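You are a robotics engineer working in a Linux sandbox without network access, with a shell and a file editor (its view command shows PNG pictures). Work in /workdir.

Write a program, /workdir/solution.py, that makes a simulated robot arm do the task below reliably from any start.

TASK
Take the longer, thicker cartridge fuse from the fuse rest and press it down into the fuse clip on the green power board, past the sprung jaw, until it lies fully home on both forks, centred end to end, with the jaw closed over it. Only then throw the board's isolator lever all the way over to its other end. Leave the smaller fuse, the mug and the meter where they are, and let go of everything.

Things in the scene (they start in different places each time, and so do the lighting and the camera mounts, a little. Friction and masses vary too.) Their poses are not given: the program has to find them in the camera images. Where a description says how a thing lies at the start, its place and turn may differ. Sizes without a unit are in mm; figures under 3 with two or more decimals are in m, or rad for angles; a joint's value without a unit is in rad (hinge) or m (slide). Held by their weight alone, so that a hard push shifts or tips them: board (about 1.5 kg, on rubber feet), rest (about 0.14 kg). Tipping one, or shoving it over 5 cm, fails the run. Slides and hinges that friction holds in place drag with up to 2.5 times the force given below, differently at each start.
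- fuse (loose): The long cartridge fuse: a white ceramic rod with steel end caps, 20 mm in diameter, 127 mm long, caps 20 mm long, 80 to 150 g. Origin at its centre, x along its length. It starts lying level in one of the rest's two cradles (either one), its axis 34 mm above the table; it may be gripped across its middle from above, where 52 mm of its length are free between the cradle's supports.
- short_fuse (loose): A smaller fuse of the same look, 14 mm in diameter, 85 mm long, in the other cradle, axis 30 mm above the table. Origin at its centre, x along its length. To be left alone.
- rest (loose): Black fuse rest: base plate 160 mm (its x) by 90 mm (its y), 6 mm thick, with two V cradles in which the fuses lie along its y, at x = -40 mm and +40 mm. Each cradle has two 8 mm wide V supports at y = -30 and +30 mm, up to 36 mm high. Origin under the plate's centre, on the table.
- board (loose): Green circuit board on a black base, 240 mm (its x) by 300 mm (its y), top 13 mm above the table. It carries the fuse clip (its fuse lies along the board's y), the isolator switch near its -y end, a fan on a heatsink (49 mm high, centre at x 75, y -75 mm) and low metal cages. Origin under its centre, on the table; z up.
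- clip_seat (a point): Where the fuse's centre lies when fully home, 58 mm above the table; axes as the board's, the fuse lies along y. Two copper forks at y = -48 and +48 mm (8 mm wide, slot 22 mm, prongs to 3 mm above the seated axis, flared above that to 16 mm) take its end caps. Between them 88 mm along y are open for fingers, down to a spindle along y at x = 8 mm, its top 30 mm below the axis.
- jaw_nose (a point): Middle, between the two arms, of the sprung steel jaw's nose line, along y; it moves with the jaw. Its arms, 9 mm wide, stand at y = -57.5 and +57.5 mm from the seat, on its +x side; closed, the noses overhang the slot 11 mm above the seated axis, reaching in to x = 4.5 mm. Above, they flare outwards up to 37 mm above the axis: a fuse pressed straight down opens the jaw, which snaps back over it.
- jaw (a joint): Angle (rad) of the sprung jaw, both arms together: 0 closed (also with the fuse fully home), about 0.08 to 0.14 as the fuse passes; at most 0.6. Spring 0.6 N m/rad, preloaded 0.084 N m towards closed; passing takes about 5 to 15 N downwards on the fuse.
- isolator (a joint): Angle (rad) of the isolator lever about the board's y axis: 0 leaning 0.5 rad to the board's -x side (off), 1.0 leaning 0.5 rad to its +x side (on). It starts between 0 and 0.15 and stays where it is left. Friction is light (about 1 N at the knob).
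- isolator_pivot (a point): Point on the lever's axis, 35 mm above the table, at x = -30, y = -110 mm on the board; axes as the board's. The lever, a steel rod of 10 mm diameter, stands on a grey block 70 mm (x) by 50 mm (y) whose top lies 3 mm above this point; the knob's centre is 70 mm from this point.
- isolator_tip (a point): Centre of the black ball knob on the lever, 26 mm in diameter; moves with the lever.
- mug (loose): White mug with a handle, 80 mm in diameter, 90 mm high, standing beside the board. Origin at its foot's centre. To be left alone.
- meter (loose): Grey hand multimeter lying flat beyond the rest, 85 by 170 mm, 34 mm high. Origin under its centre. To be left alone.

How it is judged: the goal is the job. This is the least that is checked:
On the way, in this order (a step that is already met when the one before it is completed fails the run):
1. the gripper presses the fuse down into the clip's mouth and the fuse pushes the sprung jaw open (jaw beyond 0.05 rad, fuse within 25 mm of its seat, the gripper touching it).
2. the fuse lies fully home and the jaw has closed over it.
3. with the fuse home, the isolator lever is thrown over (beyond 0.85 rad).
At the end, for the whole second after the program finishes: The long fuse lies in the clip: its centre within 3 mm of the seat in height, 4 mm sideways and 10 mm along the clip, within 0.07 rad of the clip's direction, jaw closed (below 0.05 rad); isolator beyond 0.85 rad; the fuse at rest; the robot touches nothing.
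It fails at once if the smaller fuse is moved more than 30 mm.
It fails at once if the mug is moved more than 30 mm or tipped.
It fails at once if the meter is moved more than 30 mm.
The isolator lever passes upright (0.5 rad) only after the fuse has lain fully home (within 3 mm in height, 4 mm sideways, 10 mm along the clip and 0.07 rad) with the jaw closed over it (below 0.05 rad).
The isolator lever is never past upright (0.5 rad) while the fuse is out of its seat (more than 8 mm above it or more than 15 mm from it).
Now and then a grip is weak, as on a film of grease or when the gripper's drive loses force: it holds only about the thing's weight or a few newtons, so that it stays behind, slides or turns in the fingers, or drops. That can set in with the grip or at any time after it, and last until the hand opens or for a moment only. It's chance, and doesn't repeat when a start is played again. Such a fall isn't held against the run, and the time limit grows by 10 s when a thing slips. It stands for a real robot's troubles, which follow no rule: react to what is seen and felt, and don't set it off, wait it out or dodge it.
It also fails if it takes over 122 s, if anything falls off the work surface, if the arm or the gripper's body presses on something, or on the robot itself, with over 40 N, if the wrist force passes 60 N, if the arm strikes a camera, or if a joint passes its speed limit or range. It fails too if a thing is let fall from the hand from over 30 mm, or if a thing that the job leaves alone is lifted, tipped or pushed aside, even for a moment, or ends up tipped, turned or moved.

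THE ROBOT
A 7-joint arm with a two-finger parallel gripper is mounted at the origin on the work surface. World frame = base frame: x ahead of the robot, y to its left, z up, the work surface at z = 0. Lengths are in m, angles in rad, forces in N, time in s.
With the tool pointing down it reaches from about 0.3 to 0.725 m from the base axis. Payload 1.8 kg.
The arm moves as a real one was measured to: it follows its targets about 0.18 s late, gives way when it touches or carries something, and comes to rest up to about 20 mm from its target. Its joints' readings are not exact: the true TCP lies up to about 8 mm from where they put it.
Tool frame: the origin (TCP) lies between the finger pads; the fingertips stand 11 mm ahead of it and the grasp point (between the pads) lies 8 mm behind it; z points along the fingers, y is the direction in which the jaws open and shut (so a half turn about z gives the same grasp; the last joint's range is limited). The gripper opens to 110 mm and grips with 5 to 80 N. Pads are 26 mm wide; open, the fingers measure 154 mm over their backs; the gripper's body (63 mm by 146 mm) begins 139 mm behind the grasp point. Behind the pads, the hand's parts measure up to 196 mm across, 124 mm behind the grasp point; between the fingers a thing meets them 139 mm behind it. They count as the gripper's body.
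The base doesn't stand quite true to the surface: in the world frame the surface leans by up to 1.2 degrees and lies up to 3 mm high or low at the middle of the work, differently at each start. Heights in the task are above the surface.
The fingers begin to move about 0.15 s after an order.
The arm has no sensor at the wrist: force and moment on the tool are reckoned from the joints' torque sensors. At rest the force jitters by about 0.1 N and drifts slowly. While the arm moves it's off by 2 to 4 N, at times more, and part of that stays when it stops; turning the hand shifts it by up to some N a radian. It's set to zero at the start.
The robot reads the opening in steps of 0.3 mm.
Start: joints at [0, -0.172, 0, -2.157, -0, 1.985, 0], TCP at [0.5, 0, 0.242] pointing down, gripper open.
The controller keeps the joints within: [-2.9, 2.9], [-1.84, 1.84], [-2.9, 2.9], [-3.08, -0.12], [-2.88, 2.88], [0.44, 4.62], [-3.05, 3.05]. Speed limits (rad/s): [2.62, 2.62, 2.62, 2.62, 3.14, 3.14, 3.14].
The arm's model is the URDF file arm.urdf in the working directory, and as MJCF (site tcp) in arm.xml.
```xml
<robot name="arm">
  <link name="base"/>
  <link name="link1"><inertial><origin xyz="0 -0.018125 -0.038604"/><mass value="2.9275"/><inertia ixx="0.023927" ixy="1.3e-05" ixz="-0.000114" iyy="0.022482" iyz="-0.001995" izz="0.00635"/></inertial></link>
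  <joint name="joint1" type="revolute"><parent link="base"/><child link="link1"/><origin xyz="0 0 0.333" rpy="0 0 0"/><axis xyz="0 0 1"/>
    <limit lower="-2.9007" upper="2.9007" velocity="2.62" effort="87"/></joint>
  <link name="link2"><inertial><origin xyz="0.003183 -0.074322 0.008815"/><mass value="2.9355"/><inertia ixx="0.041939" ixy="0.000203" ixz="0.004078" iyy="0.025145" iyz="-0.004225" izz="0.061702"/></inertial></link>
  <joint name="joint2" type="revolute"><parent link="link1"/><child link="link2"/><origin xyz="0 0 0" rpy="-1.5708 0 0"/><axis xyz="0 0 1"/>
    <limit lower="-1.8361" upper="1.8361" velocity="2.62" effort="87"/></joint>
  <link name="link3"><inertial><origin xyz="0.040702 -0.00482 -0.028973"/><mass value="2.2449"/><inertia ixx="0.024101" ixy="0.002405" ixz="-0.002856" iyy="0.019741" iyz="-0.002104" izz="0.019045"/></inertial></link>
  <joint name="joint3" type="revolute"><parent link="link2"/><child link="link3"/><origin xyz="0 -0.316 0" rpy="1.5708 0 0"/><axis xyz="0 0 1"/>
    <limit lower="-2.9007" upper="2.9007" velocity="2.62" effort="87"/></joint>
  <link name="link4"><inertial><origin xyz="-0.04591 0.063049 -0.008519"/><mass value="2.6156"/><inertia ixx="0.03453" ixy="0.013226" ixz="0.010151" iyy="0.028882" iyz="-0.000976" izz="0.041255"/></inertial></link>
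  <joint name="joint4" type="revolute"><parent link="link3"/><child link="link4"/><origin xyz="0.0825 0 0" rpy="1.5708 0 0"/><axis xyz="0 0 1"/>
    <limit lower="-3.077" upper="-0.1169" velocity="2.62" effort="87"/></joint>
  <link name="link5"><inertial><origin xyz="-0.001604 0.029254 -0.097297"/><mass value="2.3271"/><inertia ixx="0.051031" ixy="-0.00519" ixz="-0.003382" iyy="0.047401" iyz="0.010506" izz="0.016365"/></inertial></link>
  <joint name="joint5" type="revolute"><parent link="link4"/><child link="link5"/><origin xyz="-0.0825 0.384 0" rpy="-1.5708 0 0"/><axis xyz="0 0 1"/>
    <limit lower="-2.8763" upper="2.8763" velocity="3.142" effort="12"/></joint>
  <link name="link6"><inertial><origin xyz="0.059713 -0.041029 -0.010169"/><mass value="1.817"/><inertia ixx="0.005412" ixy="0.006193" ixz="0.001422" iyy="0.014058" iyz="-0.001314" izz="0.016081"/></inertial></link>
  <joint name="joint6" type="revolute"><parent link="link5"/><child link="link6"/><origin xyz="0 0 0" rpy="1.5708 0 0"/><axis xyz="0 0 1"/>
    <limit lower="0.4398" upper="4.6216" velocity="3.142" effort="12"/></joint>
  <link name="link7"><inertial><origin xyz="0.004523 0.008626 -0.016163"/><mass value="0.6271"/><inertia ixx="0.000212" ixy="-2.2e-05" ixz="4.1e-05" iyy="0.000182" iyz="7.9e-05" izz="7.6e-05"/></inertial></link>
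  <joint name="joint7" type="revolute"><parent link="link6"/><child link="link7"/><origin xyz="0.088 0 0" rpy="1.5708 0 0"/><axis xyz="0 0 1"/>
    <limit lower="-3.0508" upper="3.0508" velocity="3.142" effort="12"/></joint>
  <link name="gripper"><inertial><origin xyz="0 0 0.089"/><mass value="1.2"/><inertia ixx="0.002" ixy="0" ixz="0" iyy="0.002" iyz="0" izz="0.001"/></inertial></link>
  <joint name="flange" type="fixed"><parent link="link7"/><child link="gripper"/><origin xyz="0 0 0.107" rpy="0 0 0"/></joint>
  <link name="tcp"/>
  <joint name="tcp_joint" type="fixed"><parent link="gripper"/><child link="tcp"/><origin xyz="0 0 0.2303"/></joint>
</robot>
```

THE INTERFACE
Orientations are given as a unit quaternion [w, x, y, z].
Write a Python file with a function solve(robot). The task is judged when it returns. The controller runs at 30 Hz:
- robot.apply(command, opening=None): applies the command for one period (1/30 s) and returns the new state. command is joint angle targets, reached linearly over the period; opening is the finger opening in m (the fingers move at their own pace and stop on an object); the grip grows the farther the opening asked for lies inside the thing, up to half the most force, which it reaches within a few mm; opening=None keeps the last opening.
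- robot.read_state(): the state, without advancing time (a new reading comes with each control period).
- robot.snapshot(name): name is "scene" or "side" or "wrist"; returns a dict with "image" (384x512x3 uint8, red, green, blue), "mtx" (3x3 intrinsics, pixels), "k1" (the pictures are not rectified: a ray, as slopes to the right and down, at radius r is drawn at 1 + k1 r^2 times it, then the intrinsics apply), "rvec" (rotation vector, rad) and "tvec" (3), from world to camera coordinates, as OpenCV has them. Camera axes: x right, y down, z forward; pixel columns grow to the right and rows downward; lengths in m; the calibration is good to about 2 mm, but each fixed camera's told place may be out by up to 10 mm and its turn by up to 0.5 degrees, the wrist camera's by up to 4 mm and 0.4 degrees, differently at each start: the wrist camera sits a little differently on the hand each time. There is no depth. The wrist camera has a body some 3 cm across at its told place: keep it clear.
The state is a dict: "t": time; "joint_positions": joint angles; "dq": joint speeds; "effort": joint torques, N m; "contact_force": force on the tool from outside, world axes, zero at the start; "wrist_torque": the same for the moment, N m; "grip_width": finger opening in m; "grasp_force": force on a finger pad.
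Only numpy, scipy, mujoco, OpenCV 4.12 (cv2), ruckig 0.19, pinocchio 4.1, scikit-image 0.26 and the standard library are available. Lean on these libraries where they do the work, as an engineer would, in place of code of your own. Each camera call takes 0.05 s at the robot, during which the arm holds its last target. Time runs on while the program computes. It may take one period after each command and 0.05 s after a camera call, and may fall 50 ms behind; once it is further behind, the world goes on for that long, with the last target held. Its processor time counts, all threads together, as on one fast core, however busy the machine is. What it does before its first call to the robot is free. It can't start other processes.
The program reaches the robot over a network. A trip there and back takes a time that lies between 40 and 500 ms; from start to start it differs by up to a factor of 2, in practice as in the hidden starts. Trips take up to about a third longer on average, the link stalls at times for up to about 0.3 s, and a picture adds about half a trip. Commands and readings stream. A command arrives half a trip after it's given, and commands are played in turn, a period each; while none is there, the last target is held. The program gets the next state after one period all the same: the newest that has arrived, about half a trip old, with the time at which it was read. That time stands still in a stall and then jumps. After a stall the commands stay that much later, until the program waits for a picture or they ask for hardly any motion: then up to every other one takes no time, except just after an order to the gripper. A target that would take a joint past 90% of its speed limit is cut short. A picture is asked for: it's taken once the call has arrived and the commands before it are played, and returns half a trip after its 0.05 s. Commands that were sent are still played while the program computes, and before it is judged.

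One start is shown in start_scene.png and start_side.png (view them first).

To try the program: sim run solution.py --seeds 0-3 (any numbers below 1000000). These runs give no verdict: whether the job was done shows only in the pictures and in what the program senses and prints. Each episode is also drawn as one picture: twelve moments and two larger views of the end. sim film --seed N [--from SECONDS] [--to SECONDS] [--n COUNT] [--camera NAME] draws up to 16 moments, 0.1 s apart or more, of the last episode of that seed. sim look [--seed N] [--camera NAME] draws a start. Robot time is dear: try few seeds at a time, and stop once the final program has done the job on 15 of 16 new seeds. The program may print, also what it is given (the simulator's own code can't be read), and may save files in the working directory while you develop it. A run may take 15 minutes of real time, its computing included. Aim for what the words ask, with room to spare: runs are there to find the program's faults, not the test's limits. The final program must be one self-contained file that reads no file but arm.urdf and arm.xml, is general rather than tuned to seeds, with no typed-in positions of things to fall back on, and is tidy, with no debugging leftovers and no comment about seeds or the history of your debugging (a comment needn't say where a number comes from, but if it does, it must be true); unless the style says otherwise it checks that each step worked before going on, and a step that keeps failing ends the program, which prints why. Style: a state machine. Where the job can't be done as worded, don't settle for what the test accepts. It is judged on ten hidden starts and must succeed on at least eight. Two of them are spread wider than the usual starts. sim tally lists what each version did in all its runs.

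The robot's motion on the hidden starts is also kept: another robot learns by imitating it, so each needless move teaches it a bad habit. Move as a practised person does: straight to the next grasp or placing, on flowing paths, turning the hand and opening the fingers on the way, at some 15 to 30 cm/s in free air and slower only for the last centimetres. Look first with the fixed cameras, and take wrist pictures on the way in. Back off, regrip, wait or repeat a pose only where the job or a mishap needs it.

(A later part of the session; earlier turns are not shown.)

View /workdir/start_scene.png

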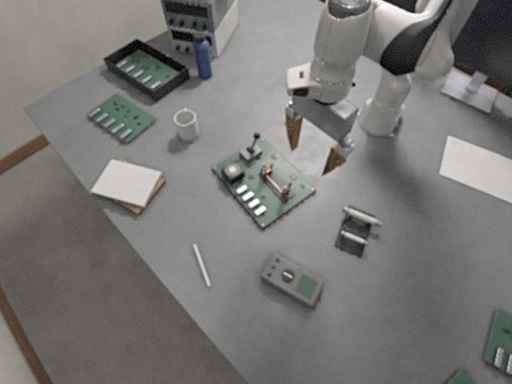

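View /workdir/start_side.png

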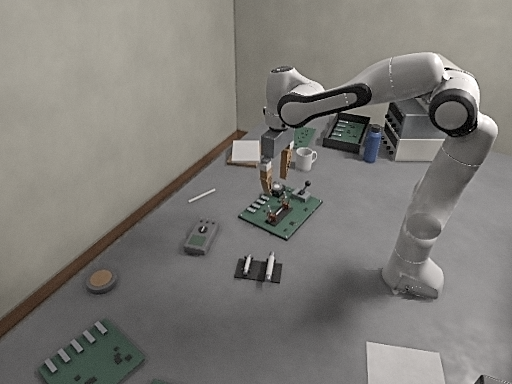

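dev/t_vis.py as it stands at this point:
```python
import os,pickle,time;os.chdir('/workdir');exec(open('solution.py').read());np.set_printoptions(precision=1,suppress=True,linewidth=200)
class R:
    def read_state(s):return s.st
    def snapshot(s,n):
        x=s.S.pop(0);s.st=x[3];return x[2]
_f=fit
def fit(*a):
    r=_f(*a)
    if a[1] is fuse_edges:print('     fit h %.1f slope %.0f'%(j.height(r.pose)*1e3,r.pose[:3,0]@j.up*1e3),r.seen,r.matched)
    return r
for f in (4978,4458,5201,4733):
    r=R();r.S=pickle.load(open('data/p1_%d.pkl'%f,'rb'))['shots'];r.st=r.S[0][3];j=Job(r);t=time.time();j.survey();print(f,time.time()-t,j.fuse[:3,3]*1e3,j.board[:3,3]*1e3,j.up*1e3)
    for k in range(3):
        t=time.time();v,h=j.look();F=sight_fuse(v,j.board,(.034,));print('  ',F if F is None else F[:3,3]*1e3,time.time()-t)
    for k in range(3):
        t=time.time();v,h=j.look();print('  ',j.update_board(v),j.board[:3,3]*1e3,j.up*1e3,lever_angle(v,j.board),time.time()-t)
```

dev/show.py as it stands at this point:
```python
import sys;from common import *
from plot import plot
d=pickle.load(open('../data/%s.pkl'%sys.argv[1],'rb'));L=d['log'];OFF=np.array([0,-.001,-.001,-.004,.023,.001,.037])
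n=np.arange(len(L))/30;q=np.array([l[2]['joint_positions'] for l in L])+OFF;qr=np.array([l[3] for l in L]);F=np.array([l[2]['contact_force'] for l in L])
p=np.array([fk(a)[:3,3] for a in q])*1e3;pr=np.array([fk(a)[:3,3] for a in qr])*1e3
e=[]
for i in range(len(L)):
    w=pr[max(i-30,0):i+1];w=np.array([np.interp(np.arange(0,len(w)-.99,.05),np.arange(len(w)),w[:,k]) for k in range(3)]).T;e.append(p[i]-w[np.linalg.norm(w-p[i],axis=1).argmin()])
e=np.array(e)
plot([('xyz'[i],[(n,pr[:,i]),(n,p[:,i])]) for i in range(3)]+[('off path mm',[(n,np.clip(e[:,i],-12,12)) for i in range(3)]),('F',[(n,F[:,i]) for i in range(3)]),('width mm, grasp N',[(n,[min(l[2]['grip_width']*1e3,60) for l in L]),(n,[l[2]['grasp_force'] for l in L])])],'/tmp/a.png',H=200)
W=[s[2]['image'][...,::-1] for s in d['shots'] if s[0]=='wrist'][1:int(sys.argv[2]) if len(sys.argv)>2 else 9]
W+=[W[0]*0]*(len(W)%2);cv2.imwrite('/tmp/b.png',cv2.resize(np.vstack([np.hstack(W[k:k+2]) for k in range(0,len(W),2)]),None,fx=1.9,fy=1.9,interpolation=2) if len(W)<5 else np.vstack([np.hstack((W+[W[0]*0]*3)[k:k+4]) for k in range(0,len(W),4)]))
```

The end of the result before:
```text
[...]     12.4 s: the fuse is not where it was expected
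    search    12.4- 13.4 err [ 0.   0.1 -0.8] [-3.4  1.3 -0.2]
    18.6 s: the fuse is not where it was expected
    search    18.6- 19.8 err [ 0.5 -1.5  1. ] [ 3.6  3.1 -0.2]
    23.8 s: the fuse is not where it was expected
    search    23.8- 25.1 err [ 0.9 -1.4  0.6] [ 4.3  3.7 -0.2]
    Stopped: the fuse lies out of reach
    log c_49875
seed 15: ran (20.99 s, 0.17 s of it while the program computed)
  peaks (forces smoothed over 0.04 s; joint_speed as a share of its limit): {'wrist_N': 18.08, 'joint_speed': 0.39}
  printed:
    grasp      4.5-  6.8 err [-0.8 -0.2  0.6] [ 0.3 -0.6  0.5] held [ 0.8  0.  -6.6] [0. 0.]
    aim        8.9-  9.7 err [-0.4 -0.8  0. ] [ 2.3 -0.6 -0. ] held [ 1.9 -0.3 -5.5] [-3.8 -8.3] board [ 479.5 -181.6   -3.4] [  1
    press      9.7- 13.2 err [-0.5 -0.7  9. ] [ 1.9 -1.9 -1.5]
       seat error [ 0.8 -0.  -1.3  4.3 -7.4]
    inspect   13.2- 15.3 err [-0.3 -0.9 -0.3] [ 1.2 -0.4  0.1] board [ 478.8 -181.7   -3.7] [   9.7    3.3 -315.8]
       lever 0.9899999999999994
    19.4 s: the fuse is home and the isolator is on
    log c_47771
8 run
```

```bash
cd /workdir/dev; python show.py c_47771; python show.py c_49875 9; cp /tmp/b.png /tmp/c.png; python show.py c_47771; grep -A14 "seed 14:" /tmp/out|cut -c1-150;  cat > t_s.py <<'E'
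exec(open('replay.py').read());_f=fit
def fit(*a):
    r=_f(*a)
    if a[1] is fuse_edges:print('     fit',r.pose[:3,3]*1e3,'h %.1f slope %.0f'%(j.height(r.pose)*1e3,r.pose[:3,0]@j.up*1e3),r.seen,r.matched)
    return r
d,j=job('data/c_49875.pkl');img=at(d,j,1);v,h=j.look();print(sight_fuse(v,j.board,(.034,)))
S=d['shots'];cv2.imwrite('/tmp/b.png',np.hstack([cv2.resize(img[100:300,130:380,::-1],None,fx=3.84,fy=3.84,interpolation=2),np.vstack([S[0][2]['image'],S[1][2]['image']])[...,::-1]]))
E
python t_s.py
```

View /tmp/c.png

View /tmp/b.png

View /tmp/a.png

```text
seed 14: ran (28.67 s, 1.69 s of it while the program computed)
  peaks (forces smoothed over 0.04 s; joint_speed as a share of its limit): {'wrist_N': 1.75, 'joint_speed': 0.52}
  printed:
    survey     0.0-  2.2 err [-0. -0. -0.] [-0.  -0.  -0.1] board [651.1 -62.7   0.9] [ -1.3  -5.6 250.6]
    5.4 s: the fuse is not where it was expected
    approach   2.2-  5.4 err [ 0.  -0.5  0.6] [ 2.1 -0.6 -1. ] fuse [598.8 291.   34.4] h 34.0
    search     5.4-  6.5 err [ 0.  -0.5  0.6] [ 2.1 -0.5 -1. ]
    12.4 s: the fuse is not where it was expected
    approach   6.5- 12.4 err [ 0.   0.1 -0.8] [-3.4  1.3 -0.2] fuse [ 297. -150.   12.] h 13.0
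    search    12.4- 13.4 err [ 0.   0.1 -0.8] [-3.4  1.3 -0.2]
    18.6 s: the fuse is not where it was expected
    approach  13.4- 18.6 err [ 0.7 -1.7  1.2] [ 3.9  3.6 -0.2] fuse [ 713. -276.   12.] h 10.6
    search    18.6- 19.8 err [ 0.5 -1.5  1. ] [ 3.6  3.1 -0.2]
    23.8 s: the fuse is not where it was expected
    approach  19.8- 23.8 err [ 0.9 -1.3  0.4] [ 4.2  3.6 -0.2] fuse [ 675. -210.   65.] h 62.9
     fit [599.2 280.9  27.5] h 27.0 slope -48 [23. 23. 11. 11.] [23. 23. 11. 11.]
     fit [599.8 279.6  24.7] h 24.3 slope -1 [23. 23. 11. 11.] [23. 23. 11.  2.]
     fit [681.4 311.9 -13.1] h -14.0 slope 21 [21. 23.  1. 11.] [ 0. 23.  0. 11.]
     fit [611.  262.3  25.3] h 24.8 slope 9 [23. 23. 11. 11.] [18. 18.  2.  0.]
     fit [611.3 261.6  23.6] h 23.1 slope 0 [23. 23. 11. 11.] [18. 18.  2.  0.]
None
```

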